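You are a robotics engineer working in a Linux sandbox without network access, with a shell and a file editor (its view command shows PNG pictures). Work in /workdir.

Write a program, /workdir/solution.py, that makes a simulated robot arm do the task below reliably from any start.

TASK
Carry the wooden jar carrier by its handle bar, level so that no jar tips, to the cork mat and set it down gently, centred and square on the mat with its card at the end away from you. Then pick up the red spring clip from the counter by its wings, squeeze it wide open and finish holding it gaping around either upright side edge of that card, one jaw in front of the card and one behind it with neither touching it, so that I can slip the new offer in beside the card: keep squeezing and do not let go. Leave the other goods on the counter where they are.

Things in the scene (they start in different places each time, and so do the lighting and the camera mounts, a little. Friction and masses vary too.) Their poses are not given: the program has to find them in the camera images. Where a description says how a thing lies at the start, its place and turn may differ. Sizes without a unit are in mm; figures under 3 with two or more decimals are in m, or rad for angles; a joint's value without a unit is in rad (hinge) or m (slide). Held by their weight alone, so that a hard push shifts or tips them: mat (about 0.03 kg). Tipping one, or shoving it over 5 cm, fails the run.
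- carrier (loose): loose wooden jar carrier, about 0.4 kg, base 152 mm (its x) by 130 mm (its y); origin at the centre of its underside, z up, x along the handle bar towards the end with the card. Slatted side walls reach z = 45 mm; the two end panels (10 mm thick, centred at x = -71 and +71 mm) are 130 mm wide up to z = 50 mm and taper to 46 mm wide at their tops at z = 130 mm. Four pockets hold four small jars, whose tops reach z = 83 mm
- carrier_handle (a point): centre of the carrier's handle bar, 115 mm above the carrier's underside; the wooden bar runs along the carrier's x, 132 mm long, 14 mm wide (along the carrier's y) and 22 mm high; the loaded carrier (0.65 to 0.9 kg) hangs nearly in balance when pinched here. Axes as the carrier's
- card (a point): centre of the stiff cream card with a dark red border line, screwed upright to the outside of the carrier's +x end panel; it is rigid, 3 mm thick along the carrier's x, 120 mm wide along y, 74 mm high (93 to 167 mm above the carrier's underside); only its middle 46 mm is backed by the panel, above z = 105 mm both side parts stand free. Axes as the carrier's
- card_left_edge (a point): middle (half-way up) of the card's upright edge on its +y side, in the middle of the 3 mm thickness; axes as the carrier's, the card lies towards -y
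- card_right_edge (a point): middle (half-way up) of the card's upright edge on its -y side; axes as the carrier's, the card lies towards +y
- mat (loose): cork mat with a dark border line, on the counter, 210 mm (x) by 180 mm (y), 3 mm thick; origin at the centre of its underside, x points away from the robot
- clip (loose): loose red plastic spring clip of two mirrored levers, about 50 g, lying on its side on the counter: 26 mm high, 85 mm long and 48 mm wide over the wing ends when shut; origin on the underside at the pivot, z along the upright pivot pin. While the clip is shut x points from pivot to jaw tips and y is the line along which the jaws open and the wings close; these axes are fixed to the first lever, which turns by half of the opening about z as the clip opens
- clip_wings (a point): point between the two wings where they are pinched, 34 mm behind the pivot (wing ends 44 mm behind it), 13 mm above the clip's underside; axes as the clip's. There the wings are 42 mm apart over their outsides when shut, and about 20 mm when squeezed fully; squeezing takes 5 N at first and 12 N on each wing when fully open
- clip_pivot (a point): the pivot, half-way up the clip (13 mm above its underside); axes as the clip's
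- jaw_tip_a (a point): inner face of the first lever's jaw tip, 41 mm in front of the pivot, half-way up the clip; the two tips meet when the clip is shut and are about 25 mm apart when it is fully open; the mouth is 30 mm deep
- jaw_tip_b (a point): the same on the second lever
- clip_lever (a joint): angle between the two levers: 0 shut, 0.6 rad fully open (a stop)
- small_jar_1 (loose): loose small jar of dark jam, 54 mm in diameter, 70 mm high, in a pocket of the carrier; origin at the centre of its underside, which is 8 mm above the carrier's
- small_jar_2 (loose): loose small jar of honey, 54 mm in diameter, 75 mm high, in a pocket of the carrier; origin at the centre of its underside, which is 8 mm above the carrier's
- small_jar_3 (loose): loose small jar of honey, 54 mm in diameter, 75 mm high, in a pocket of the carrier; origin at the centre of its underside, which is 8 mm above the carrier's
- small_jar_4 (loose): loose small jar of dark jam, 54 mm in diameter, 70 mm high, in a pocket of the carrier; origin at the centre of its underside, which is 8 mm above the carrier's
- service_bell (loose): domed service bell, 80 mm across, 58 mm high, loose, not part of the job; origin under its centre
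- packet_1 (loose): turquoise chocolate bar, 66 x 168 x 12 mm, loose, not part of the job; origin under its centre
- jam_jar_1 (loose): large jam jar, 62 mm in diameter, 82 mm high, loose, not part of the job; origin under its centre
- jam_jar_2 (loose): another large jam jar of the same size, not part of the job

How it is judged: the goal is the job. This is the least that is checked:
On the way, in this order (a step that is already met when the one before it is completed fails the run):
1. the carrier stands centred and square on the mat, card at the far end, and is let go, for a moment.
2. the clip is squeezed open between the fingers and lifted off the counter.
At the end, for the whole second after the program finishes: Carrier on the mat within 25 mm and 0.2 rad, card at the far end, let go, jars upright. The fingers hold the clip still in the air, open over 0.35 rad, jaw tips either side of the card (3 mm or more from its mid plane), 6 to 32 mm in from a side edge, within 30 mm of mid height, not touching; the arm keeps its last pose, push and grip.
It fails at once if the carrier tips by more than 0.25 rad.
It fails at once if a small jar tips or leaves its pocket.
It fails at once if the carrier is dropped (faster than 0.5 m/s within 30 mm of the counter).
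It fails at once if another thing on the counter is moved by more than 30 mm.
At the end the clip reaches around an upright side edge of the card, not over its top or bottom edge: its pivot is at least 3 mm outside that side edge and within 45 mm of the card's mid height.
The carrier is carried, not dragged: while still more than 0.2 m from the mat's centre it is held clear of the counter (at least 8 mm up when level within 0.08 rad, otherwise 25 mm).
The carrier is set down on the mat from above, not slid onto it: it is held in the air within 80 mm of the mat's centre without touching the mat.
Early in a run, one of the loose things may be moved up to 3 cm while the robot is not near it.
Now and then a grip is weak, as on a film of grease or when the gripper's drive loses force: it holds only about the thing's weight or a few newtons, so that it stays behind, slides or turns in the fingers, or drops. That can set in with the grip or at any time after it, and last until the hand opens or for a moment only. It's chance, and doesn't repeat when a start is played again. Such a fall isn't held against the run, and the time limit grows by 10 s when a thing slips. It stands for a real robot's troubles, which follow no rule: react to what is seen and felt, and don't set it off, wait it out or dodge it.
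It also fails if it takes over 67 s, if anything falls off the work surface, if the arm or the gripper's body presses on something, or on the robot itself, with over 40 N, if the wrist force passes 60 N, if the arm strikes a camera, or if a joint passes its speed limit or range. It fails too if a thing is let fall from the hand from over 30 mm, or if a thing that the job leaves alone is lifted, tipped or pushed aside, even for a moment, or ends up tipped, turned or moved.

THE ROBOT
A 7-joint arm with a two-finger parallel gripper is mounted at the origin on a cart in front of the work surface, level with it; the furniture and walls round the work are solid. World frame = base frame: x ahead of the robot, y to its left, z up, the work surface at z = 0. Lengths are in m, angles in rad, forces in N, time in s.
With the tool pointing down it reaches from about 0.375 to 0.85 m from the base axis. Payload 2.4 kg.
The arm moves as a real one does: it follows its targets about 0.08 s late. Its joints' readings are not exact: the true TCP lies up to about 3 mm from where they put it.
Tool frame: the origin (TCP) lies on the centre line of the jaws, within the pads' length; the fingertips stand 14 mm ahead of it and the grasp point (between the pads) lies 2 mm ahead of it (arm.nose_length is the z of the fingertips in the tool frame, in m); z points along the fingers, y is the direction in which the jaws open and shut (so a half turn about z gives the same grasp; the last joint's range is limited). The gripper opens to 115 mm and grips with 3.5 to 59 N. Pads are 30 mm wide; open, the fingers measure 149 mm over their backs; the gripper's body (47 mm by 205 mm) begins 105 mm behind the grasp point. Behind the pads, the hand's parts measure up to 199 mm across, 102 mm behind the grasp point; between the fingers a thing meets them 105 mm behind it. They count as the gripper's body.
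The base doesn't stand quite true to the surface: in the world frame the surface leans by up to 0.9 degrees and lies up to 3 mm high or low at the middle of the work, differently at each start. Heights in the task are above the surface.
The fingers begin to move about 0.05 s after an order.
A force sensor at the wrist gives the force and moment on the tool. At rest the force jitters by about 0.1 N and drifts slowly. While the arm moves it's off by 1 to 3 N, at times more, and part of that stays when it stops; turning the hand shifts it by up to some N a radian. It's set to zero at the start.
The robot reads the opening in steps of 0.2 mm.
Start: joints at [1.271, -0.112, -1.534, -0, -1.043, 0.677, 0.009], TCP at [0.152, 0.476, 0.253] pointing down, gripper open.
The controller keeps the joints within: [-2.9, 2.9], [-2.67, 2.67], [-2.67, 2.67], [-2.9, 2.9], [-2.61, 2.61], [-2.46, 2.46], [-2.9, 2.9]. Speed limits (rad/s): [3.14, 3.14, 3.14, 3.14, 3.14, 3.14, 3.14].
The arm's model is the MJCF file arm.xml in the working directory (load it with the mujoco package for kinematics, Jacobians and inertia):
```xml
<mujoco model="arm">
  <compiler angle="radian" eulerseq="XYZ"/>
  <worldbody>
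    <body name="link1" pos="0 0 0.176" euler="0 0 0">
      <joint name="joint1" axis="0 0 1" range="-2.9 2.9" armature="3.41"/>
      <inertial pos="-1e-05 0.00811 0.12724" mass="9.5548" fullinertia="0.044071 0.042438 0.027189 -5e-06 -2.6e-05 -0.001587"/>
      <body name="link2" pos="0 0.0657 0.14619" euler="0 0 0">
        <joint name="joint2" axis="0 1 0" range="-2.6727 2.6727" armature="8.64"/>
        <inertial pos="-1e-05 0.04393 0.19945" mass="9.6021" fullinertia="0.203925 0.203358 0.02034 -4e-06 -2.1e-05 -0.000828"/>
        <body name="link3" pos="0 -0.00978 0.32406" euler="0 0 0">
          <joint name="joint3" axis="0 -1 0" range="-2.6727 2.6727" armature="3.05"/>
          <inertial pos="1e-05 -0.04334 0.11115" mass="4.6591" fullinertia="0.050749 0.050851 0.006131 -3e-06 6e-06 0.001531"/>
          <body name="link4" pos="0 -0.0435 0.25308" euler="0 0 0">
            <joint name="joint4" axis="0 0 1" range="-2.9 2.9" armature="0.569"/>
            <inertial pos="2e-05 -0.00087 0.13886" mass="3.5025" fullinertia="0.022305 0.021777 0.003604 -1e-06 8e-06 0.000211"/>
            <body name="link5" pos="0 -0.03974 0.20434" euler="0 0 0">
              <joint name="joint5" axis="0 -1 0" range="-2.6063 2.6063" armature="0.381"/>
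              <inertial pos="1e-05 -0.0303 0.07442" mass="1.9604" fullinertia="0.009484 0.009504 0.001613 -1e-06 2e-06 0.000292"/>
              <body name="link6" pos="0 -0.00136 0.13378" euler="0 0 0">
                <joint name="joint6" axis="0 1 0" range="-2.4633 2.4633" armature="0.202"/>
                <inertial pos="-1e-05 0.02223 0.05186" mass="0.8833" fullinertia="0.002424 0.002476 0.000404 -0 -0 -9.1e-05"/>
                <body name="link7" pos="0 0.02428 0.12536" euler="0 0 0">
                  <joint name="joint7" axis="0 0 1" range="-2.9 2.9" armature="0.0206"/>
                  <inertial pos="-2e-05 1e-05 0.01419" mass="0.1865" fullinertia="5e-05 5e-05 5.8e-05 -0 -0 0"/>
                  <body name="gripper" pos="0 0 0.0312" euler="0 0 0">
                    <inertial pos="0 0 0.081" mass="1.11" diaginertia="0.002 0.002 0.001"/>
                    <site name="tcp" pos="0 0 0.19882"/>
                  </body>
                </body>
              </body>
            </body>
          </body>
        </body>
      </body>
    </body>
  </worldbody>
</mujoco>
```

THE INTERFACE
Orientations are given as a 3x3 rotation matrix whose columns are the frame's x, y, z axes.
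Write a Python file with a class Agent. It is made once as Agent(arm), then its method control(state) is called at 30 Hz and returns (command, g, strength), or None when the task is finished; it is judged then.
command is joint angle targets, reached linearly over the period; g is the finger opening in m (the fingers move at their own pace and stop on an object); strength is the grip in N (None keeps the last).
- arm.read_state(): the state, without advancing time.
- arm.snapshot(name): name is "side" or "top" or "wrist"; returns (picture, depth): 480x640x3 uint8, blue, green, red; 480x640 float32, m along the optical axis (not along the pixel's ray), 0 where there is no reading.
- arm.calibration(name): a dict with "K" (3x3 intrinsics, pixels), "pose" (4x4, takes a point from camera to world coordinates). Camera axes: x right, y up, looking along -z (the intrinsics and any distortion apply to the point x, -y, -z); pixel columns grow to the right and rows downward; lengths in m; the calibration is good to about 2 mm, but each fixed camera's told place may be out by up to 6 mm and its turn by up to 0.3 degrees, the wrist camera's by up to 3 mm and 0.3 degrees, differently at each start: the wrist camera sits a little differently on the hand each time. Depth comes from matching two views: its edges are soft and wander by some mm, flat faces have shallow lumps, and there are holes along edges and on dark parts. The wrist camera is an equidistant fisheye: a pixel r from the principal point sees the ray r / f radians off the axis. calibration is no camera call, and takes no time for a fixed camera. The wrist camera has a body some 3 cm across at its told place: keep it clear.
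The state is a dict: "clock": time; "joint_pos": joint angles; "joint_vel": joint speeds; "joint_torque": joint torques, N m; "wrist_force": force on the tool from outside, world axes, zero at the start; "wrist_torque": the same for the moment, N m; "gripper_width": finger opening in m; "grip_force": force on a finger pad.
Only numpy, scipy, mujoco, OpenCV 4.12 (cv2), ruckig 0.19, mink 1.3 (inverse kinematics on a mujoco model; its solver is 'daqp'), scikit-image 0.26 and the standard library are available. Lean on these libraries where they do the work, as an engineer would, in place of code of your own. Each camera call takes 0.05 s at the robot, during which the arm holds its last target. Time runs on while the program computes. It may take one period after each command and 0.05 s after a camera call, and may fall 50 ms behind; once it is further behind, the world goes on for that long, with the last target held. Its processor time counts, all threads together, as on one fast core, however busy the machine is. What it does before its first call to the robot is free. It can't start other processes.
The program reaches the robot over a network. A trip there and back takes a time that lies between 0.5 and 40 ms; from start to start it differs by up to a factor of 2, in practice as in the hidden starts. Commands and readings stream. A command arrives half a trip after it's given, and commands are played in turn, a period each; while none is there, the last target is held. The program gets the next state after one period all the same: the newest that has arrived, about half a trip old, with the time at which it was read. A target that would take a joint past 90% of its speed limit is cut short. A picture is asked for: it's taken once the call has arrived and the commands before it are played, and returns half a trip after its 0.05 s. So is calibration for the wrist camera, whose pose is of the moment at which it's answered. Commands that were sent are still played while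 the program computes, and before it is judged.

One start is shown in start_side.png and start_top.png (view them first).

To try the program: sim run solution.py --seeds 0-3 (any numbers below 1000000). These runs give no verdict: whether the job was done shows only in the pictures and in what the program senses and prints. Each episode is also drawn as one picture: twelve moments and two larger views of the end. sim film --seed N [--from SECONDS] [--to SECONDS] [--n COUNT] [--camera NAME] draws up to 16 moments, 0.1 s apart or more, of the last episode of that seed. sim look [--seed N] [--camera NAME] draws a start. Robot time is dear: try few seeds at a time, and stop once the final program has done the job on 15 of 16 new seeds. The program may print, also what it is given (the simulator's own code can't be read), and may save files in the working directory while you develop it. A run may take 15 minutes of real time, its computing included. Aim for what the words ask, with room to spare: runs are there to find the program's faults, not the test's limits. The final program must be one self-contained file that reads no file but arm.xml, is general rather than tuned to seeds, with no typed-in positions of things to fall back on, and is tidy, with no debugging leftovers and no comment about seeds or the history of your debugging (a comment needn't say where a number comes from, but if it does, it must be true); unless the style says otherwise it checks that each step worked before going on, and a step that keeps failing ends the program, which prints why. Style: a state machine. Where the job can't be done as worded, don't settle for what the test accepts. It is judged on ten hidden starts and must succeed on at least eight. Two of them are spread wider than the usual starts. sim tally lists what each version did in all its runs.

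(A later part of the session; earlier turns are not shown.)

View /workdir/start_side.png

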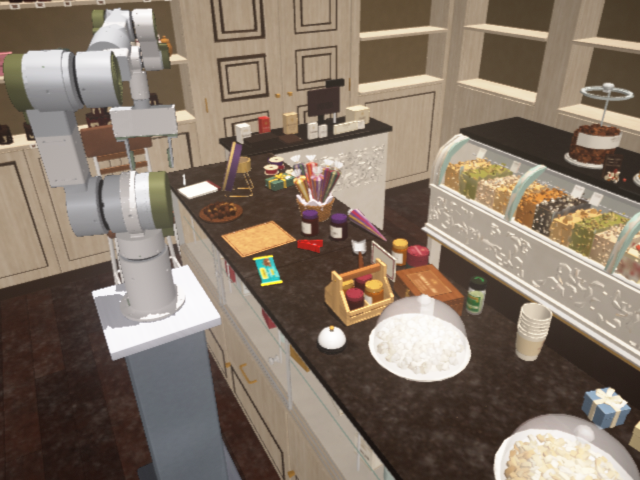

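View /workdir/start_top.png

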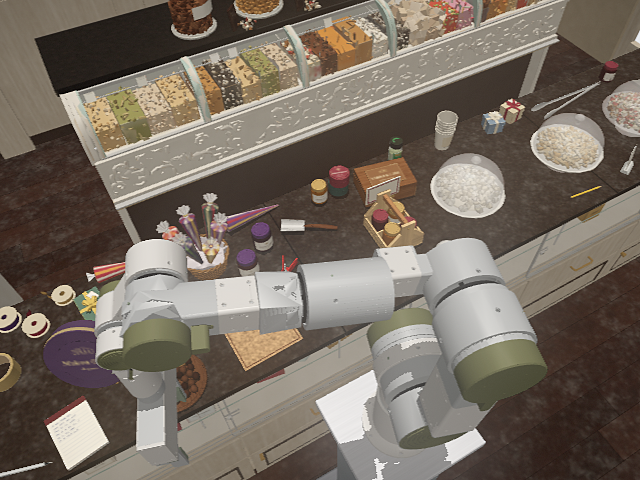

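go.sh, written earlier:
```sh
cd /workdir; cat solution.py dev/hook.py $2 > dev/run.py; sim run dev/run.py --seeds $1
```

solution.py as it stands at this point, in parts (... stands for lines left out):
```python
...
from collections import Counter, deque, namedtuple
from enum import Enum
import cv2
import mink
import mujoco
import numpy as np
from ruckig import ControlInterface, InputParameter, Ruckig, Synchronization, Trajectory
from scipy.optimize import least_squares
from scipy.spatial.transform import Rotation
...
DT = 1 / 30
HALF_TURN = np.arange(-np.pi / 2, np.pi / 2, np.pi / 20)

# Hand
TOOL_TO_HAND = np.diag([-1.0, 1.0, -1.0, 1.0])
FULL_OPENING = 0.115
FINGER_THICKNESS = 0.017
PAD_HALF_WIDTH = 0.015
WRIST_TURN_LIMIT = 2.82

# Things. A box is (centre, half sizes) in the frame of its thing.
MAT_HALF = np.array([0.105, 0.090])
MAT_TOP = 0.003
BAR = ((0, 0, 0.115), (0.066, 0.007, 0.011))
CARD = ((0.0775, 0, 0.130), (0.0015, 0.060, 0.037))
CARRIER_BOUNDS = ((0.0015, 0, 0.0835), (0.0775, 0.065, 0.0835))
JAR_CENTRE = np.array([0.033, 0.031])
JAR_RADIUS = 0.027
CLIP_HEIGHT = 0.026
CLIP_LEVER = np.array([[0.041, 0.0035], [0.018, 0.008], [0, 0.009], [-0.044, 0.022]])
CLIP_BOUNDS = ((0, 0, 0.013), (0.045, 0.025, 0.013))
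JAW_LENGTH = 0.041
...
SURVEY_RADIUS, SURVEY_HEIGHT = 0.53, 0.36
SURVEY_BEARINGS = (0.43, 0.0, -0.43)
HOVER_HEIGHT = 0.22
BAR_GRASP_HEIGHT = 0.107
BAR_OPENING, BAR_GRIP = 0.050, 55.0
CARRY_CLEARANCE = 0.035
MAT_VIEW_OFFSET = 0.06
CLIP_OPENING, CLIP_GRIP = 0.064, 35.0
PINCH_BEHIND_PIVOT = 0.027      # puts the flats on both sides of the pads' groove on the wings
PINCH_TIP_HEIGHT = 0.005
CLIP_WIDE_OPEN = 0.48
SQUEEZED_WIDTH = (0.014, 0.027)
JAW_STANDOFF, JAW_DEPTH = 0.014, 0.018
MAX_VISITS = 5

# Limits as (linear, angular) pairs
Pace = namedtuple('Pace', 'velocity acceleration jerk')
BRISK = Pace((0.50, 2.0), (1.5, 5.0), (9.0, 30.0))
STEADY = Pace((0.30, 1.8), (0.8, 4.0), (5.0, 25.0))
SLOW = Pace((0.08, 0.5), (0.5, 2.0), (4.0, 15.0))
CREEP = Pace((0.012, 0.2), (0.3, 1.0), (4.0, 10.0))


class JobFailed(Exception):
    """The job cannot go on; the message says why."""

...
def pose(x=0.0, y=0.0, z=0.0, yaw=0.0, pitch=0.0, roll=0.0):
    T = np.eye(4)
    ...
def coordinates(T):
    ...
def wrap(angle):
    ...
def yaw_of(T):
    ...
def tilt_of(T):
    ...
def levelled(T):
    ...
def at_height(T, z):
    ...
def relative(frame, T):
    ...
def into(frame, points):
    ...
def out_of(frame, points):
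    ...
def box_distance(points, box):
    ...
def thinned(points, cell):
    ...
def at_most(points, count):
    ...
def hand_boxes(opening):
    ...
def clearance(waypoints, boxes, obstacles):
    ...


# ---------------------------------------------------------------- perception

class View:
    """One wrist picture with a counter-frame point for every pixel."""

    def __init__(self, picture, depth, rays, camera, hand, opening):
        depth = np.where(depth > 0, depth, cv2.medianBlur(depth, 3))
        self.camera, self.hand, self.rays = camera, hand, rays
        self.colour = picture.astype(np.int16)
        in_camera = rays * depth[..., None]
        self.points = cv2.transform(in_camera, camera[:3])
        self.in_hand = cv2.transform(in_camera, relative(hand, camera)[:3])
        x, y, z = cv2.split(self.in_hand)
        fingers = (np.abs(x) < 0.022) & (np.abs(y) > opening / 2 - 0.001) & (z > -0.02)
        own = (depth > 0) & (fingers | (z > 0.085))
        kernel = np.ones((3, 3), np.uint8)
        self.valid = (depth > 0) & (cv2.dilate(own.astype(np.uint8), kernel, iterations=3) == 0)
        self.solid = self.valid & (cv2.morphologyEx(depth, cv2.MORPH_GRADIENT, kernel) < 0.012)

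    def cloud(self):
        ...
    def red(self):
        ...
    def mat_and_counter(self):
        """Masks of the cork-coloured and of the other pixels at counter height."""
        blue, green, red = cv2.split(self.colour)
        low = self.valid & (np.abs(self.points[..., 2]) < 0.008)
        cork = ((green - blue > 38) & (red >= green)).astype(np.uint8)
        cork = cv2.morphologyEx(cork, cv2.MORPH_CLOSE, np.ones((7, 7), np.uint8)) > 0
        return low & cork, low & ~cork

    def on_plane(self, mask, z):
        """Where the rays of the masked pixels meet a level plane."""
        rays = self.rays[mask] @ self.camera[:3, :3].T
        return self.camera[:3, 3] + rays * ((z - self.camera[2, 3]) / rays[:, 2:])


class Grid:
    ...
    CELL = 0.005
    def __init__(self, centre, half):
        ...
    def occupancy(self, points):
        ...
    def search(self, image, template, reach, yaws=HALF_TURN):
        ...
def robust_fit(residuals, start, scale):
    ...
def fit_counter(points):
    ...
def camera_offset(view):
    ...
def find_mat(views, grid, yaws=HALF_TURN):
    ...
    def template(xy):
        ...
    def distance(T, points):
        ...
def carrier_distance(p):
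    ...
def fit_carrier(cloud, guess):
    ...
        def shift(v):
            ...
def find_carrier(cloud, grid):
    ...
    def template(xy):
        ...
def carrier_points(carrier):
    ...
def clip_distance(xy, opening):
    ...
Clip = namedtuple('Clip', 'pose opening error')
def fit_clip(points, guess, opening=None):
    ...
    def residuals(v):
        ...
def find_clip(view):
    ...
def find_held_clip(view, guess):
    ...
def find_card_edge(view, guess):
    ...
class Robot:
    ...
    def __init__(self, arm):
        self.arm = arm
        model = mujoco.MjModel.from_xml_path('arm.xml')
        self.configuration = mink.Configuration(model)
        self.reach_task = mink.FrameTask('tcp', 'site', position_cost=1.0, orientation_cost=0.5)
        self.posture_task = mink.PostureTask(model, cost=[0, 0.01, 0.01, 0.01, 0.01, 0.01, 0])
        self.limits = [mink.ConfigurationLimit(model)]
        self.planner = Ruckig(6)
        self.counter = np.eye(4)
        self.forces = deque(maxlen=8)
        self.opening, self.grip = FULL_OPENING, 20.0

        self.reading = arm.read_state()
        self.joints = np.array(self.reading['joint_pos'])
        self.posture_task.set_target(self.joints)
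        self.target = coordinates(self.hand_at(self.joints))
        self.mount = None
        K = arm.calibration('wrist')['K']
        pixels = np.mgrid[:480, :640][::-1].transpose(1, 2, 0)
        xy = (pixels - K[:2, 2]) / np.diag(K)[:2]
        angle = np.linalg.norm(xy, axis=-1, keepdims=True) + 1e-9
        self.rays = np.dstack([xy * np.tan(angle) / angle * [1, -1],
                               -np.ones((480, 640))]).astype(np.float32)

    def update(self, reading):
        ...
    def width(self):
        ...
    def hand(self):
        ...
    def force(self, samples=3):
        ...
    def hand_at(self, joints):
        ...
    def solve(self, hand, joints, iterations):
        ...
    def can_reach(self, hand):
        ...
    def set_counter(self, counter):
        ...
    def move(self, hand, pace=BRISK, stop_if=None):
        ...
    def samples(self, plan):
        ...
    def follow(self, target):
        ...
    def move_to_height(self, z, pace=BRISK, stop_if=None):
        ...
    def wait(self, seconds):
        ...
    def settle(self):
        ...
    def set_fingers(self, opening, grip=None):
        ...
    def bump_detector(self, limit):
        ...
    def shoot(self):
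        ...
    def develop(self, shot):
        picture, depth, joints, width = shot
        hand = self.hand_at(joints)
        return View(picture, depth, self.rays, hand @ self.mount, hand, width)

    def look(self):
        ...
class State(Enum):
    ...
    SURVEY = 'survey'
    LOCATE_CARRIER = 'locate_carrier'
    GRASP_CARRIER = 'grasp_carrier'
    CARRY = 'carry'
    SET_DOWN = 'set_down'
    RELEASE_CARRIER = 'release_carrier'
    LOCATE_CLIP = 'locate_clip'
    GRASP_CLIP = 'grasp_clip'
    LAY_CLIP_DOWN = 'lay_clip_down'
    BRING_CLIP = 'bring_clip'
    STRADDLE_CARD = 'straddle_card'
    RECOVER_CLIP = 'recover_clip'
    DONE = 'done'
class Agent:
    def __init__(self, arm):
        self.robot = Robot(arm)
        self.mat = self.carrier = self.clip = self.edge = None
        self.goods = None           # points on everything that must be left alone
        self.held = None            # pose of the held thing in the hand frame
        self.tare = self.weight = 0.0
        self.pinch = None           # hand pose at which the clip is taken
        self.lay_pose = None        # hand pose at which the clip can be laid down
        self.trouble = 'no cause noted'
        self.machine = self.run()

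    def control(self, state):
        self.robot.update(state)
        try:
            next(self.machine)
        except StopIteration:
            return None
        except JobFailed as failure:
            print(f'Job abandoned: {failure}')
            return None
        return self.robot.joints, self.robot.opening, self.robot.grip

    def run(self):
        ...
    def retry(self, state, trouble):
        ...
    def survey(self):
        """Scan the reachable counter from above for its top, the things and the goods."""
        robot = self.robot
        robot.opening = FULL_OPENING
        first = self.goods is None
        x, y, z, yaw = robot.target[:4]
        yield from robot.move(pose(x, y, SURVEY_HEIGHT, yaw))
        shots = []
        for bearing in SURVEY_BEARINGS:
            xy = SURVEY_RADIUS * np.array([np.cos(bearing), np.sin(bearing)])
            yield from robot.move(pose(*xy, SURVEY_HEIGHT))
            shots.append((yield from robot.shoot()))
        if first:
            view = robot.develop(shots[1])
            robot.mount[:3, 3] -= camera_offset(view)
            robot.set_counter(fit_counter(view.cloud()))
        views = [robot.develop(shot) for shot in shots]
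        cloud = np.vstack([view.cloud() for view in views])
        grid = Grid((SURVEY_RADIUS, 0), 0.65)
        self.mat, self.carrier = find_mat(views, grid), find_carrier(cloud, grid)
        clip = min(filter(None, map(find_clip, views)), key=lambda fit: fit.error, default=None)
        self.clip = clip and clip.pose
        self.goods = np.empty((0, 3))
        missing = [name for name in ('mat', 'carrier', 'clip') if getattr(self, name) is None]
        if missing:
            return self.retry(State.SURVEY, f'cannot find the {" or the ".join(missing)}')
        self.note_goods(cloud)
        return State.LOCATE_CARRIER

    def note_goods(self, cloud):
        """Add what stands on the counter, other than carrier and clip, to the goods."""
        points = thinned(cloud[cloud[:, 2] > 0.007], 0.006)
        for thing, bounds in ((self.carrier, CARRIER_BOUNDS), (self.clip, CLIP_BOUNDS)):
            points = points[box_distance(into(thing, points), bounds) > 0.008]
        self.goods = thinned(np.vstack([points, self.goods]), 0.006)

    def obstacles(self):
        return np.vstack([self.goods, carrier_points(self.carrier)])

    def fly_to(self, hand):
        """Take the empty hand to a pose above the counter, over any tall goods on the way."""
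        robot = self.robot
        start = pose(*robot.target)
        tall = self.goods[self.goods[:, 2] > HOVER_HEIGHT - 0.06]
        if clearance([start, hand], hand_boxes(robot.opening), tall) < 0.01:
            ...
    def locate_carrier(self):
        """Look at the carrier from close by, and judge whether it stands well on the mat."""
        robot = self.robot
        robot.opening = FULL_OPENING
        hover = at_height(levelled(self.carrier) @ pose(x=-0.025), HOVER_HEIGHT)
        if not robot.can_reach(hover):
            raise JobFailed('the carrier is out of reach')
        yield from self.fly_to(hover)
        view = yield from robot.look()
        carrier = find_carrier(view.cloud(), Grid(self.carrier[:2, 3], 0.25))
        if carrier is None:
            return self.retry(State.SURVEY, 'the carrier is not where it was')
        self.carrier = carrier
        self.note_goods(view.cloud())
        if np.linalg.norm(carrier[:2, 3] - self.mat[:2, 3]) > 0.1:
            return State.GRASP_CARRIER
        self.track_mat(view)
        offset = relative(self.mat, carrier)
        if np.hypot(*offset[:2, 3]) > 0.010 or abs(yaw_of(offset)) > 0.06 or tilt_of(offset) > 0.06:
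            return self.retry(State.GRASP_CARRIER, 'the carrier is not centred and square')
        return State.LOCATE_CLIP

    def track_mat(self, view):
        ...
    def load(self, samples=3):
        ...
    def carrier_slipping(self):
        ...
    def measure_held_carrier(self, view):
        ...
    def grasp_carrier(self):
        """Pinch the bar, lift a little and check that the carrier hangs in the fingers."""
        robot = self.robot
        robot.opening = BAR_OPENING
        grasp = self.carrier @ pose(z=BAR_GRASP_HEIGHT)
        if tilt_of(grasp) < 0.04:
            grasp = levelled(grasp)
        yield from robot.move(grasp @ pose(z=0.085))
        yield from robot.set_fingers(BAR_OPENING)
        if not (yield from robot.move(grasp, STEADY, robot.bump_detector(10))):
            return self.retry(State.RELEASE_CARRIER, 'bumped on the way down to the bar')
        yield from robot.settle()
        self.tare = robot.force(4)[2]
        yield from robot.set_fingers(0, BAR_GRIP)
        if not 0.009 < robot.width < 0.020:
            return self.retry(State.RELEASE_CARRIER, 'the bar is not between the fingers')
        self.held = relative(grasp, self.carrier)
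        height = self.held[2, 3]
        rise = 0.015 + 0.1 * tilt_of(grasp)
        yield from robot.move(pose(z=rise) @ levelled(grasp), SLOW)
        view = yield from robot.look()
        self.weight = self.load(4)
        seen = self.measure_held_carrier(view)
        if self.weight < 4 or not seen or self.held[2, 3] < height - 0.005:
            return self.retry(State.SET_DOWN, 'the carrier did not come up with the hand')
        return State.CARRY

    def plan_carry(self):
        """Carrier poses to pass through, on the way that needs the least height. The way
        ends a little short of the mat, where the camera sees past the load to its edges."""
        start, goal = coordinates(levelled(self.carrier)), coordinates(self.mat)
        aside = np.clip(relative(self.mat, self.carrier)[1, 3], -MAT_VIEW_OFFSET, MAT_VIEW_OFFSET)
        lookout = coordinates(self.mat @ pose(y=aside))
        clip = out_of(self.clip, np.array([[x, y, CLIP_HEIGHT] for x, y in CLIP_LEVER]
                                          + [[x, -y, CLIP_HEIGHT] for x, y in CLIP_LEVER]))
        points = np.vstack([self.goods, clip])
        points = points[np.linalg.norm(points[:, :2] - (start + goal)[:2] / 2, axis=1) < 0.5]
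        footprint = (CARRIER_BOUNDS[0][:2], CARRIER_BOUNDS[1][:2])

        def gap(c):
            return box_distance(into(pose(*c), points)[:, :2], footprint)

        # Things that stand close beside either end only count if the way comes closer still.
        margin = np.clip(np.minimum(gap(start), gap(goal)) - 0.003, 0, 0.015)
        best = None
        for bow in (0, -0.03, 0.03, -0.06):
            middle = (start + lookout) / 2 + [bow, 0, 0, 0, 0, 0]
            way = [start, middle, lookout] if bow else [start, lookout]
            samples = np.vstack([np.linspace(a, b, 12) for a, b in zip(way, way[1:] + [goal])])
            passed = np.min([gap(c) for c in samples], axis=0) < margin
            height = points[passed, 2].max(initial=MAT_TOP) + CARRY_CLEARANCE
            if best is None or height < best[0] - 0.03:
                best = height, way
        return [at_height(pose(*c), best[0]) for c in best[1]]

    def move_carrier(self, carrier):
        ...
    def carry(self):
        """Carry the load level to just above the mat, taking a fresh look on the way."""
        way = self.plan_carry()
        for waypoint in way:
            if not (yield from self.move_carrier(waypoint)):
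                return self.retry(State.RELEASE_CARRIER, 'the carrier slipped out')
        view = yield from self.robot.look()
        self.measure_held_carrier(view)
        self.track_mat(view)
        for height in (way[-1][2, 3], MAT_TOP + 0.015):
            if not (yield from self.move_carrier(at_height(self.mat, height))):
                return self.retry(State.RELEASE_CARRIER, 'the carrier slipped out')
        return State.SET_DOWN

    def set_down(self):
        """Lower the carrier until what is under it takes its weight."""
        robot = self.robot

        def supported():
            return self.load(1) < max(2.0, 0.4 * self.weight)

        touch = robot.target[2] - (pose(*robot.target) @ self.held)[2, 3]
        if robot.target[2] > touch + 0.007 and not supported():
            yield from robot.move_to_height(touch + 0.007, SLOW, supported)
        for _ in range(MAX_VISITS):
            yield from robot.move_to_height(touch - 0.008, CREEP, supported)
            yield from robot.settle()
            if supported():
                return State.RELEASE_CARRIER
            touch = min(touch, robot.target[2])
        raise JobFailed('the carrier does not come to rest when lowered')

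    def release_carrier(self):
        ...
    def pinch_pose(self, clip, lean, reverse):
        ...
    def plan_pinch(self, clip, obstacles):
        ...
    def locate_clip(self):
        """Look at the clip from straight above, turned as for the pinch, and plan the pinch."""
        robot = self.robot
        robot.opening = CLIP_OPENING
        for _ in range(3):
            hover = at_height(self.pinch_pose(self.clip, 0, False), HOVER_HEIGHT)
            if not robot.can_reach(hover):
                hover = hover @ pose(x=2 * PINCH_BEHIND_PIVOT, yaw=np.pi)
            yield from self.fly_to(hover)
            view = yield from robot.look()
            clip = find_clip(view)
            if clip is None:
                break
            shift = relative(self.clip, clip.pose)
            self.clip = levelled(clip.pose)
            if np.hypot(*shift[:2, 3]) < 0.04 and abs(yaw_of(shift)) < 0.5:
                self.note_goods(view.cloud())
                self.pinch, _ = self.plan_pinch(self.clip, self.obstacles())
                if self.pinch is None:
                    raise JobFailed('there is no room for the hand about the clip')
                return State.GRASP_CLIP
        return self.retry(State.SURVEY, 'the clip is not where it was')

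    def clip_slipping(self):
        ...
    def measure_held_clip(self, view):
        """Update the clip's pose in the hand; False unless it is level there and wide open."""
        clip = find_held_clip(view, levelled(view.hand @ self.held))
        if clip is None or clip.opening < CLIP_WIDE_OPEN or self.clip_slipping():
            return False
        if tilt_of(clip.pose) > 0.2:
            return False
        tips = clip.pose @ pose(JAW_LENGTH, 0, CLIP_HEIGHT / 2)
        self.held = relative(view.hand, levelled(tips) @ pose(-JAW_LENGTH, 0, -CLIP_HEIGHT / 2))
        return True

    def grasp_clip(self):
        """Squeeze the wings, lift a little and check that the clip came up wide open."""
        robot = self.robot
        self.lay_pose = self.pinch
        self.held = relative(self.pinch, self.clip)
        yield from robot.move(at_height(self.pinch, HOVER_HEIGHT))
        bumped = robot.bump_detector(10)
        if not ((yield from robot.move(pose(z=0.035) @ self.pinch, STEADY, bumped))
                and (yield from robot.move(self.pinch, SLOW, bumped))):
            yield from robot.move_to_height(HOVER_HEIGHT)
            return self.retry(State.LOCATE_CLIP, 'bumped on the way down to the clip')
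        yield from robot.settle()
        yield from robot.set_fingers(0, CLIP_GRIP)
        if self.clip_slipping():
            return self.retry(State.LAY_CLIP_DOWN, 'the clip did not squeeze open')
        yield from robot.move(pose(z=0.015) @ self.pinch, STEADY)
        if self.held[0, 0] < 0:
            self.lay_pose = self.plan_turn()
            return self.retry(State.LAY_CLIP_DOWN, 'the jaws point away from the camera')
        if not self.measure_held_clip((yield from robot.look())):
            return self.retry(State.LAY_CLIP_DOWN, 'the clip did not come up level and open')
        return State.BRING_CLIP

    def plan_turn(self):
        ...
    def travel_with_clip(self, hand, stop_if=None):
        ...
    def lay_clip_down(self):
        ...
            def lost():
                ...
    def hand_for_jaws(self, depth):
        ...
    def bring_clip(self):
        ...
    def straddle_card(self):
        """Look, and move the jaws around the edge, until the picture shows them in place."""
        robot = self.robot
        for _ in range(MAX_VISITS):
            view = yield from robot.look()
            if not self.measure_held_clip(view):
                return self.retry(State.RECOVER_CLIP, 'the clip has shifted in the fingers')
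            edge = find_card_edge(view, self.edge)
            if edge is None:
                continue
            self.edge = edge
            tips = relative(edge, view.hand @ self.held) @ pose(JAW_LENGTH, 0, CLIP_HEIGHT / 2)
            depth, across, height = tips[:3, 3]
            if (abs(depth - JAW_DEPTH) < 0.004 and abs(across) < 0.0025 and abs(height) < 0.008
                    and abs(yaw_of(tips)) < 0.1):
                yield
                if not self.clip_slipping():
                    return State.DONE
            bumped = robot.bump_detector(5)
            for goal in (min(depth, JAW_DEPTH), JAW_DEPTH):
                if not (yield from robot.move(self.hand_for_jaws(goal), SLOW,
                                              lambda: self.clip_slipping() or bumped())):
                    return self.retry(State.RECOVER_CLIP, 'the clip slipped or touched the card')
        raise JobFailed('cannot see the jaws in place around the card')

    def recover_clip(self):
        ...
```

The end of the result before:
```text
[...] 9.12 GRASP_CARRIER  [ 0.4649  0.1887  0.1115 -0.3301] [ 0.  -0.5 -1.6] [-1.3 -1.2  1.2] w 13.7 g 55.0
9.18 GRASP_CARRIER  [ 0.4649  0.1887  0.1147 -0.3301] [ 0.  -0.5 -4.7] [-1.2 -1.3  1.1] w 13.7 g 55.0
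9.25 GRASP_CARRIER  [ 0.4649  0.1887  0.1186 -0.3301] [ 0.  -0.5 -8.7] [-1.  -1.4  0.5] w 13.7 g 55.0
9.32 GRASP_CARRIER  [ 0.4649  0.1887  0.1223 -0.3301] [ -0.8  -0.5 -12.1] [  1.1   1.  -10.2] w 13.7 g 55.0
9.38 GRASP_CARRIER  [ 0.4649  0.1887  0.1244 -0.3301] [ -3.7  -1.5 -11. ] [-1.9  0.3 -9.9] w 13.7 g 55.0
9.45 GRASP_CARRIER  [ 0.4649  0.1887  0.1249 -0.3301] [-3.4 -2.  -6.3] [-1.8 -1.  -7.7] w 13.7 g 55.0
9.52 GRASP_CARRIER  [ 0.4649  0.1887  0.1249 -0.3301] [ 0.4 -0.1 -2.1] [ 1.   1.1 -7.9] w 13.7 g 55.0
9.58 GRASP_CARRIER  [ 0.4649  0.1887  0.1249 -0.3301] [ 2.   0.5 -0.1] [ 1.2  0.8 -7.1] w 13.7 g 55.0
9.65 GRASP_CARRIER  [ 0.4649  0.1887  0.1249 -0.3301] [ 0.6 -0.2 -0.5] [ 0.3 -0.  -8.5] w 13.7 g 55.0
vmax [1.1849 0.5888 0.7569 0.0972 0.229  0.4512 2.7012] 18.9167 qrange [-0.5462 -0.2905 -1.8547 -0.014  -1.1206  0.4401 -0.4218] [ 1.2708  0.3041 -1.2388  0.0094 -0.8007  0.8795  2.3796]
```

```bash
cd /workdir; cat > dev/ed.py <<'E'
s=open('/workdir/solution.py').read()
def R(a,b):
    global s
    assert s.count(a)==1,(s.count(a),a)
    s=s.replace(a,b)
def B(a,b,new):
    global s
    i=s.index(a);j=s.index(b,i);s=s[:i]+new+s[j:]
def W(): open('/workdir/solution.py','w').write(s)
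E
cat > dev/e1.py <<'E'
from ed import *
R("BRISK = Pace((0.50, 2.0)","BRISK = Pace((0.50, 1.6)")
R("STEADY = Pace((0.30, 1.8), (0.8, 4.0), (5.0, 25.0))\n","STEADY = Pace((0.30, 1.6), (0.8, 4.0), (5.0, 25.0))\nCAREFUL = Pace((0.20, 1.0), (0.4, 2.0), (2.0, 10.0))\n")
R("SLOW = Pace((0.08, 0.5), (0.5, 2.0), (4.0, 15.0))","SLOW = Pace((0.06, 0.5), (0.3, 2.0), (2.0, 10.0))")
R("CLIP_OPENING, CLIP_GRIP = 0.064","CLIP_OPENING, CLIP_GRIP = 0.059")
R("WRIST_TURN_LIMIT = 2.82\n","WRIST_TURN_LIMIT = 2.82\nINNER_REACH = 0.375\n")
# view
R("def __init__(self, picture, depth, rays, camera, hand, opening):","def __init__(self, picture, depth, K, rays, camera, hand, opening):")
R("        self.camera, self.hand, self.rays = camera, hand, rays\n","        self.depth, self.K, self.rays, self.camera, self.hand = depth, K, rays, camera, hand\n")
R('''    def on_plane(self''','''    def sees_through(self, points):
        """Which of the points lie in space that this picture shows to be empty."""
        x, y, z = (into(self.camera, points) * [1, -1, -1]).T
        radius = np.hypot(x, y) + 1e-9
        scale = np.arctan2(radius, z) / radius
        u, v = (self.K[:2] @ [x * scale, y * scale, np.ones(len(x))]).round().astype(int)
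        nearest = cv2.erode(self.depth, np.ones((7, 7), np.uint8))
        nearest = np.pad(nearest, 1)[np.clip(v + 1, 0, 481), np.clip(u + 1, 0, 641)]
        return nearest > z + 0.006

    def on_plane(self''')
R("        K = arm.calibration('wrist')['K']\n","        self.K = np.array(arm.calibration('wrist')['K'])\n")
R("(pixels - K[:2, 2]) / np.diag(K)[:2]","(pixels - self.K[:2, 2]) / np.diag(self.K)[:2]")
R("View(picture, depth, self.rays,","View(picture, depth, self.K, self.rays,")
B("        cloud = np.vstack([view.cloud() for view in views])","    def obstacles(self)",'''        grid = Grid((SURVEY_RADIUS, 0), 0.65)
        clip = min(filter(None, map(find_clip, views)), key=lambda fit: fit.error, default=None)
        found = {'mat': find_mat(views, grid),
                 'carrier': find_carrier(np.vstack([view.cloud() for view in views]), grid),
                 'clip': clip and levelled(clip.pose)}
        for name, thing in found.items():
            if thing is not None:
                setattr(self, name, thing)
        missing = [name for name in found if getattr(self, name) is None]
        if missing:
            return self.retry(State.SURVEY, f'cannot find the {" or the ".join(missing)}')
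        for view in views:
            self.note_goods(view)
        return State.LOCATE_CARRIER

    def note_goods(self, view):
        """Bring the map of all that stands on the counter, but carrier and clip, up to date."""
        cloud = view.cloud()
        kept = self.goods[~view.sees_through(self.goods)]
        points = thinned(np.vstack([cloud[cloud[:, 2] > 0.007], kept]), 0.006)
        points = points[box_distance(into(self.carrier, points), CARRIER_BOUNDS) > 0.006]
        local = into(self.clip, points)
        on_clip = box_distance(local, CLIP_BOUNDS) < 0.008
        on_clip[on_clip] = clip_distance(local[on_clip, :2], 0.0) < 0.010
        self.goods = points[~on_clip]

''')
R("        first = self.goods is None\n","        first = self.robot.mount is None\n".replace("self.robot","robot"))
R("        self.goods = None           # points on everything that must be left alone\n","        self.goods = np.empty((0, 3))   # points on everything that must be left alone\n")
import ed
ed.s=ed.s.replace("self.note_goods(view.cloud())","self.note_goods(view)")
R("robot.move(grasp, STEADY, robot.bump","robot.move(grasp, CAREFUL, robot.bump")
R('''        if self.weight < 4 or not seen or self.held[2, 3] < height - 0.005:
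            return self.retry(State.SET_DOWN, 'the carrier did not come up with the hand')
''','''        if self.weight < 4 or not seen or self.held[2, 3] < height - 0.005:
            return self.retry(State.SET_DOWN, 'the carrier did not come up with the hand')
        if robot.reading['grip_force'] < BAR_GRIP / 2:
            return self.retry(State.SET_DOWN, 'the grip on the bar is weak')
        self.note_goods(view)
''')
B("        clip = out_of(self.clip, np.array","        points = points[np.linalg.norm",'''        around_clip = [(x, y, CLIP_HEIGHT) for x in (-0.05, 0.05) for y in (-0.03, 0.03)]
        points = np.vstack([self.goods, out_of(self.clip, np.array(around_clip))])
''')
R("- 0.003, 0, 0.015)","- 0.003, 0, CARRY_CLEARANCE)")
R('''            way = [start, middle, lookout] if bow''','''            if bow and np.hypot(*middle[:2]) < INNER_REACH:
                continue
            way = [start, middle, lookout] if bow''')
R("for height in (way[-1][2, 3], MAT_TOP + 0.015):","for height in (way[-1][2, 3], MAT_TOP + CARRY_CLEARANCE):")
R('''        touch = robot.target[2] - (pose''','''        self.measure_held_carrier((yield from robot.look()))
        touch = MAT_TOP + robot.target[2] - (pose''')
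R('''        if robot.target[2] > touch + 0.007 and not supported():
            yield from robot.move_to_height(touch + 0.007, SLOW, supported)
        for _ in range(MAX_VISITS):
            yield from robot.move_to_height(touch - 0.008, CREEP, supported)
            yield from robot.settle()
            if supported():
                return State.RELEASE_CARRIER
            touch = min(touch, robot.target[2])
''','''        if robot.target[2] > touch + 0.006 and not supported():
            yield from robot.move_to_height(touch + 0.006, SLOW, supported)
        for _ in range(MAX_VISITS):
            yield from robot.move_to_height(robot.target[2] - 0.016, CREEP, supported)
            yield from robot.settle()
            if supported():
                return State.RELEASE_CARRIER
''')
R("robot.move(pose(z=0.035) @ self.pinch, STEADY, bumped)","robot.move(pose(z=0.035) @ self.pinch, CAREFUL, bumped)")
R("yield from robot.move(pose(z=0.015) @ self.pinch, STEADY)","yield from robot.move(pose(z=0.015) @ self.pinch, CAREFUL)")
R("        if tilt_of(clip.pose) > 0.2:\n","        if tilt_of(clip.pose) > 0.12:\n")
R('''            view = yield from robot.look()
            if not self.measure_held_clip(view):
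                return self.retry(State.RECOVER_CLIP, 'the clip has shifted in the fingers')
''','''            view, before = (yield from robot.look()), self.held
            if not self.measure_held_clip(view):
                return self.retry(State.RECOVER_CLIP, 'the clip has shifted in the fingers')
            creep = np.linalg.norm(self.held[:3, 3] - before[:3, 3])
''')
R("                    and abs(yaw_of(tips)) < 0.1):","                    and abs(yaw_of(tips)) < 0.1 and creep < 0.002):")
W()
E
cd dev; python e1.py; cd ..; cat > dev/sum.sh <<'E'
grep -E "^seed.*(ran|fail|s\))|peaks|going to|Job|saved|pinch|Trace|Error|None\b.*ms$|slip" | grep -v "find_clip None"
E
bash dev/go.sh 2-7 > dev/o.txt; bash dev/sum.sh < dev/o.txt
```

```text
seed 2: ran (32.07 s, 0.72 s of it while the program computed)
  peaks (forces smoothed over 0.04 s; joint_speed as a share of its limit): {'wrist_N': 10.78, 'joint_speed': 0.45}
          pinch [ 0.5566  0.0678  0.021  -0.5501  0.      0.    ] 0.025127491589006255
    Job done: the carrier is on the mat and the clip gapes around the card.
    saved dev/rec/5_500.pkl t 30.7667 w 0.019239
seed 3: ran (30.25 s, 0.87 s of it while the program computed)
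  peaks (forces smoothed over 0.04 s; joint_speed as a share of its limit): {'wrist_N': 9.83, 'joint_speed': 0.72}
          pinch [ 0.6215 -0.0118  0.021   1.3037  0.      0.    ] 0.007324587155225819
    Job done: the carrier is on the mat and the clip gapes around the card.
    saved dev/rec/4_503.pkl t 28.95 w 0.01908
seed 4: ran (41.65 s, 0.83 s of it while the program computed)
  peaks (forces smoothed over 0.04 s; joint_speed as a share of its limit): {'wrist_N': 10.15, 'joint_speed': 0.67}
          find_mat None 15ms
    19.8 s: the carrier is not centred and square; going to GRASP_CARRIER
          pinch [ 0.5139 -0.0399  0.0195 -1.6532  0.      0.    ] 0.06409150475306308
    Job done: the carrier is on the mat and the clip gapes around the card.
    saved dev/rec/7_504.pkl t 40.3417 w 0.01908
seed 5: ran (30.5 s, 0.61 s of it while the program computed)
  peaks (forces smoothed over 0.04 s; joint_speed as a share of its limit): {'wrist_N': 9.74, 'joint_speed': 0.49}
          pinch [0.537  0.0496 0.02   0.0387 0.     0.    ] 0.025676780635428505
    Job done: the carrier is on the mat and the clip gapes around the card.
    saved dev/rec/6_505.pkl t 29.2 w 0.01908
seed 6: ran (41.63 s, 0.63 s of it while the program computed)
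  peaks (forces smoothed over 0.04 s; joint_speed as a share of its limit): {'wrist_N': 11.01, 'joint_speed': 0.51}
          pinch [ 0.5869 -0.0152  0.0203  0.1907  0.      0.    ] 0.02387309365627729
    24.7 s: the jaws point away from the camera; going to LAY_CLIP_DOWN
          pinch [ 0.5772  0.004   0.0204 -2.1533  0.      0.    ] 0.04581560343091506
    Job done: the carrier is on the mat and the clip gapes around the card.
    saved dev/rec/9_534.pkl t 40.3333 w 0.01908
seed 7: ran (30.92 s, 0.67 s of it while the program computed)
  peaks (forces smoothed over 0.04 s; joint_speed as a share of its limit): {'wrist_N': 9.04, 'joint_speed': 0.49}
          pinch [ 0.5416  0.0662  0.0208 -0.4297  0.      0.    ] 0.03513468617257101
    Job done: the carrier is on the mat and the clip gapes around the card.
    saved dev/rec/8_537.pkl t 29.625 w 0.01908
```

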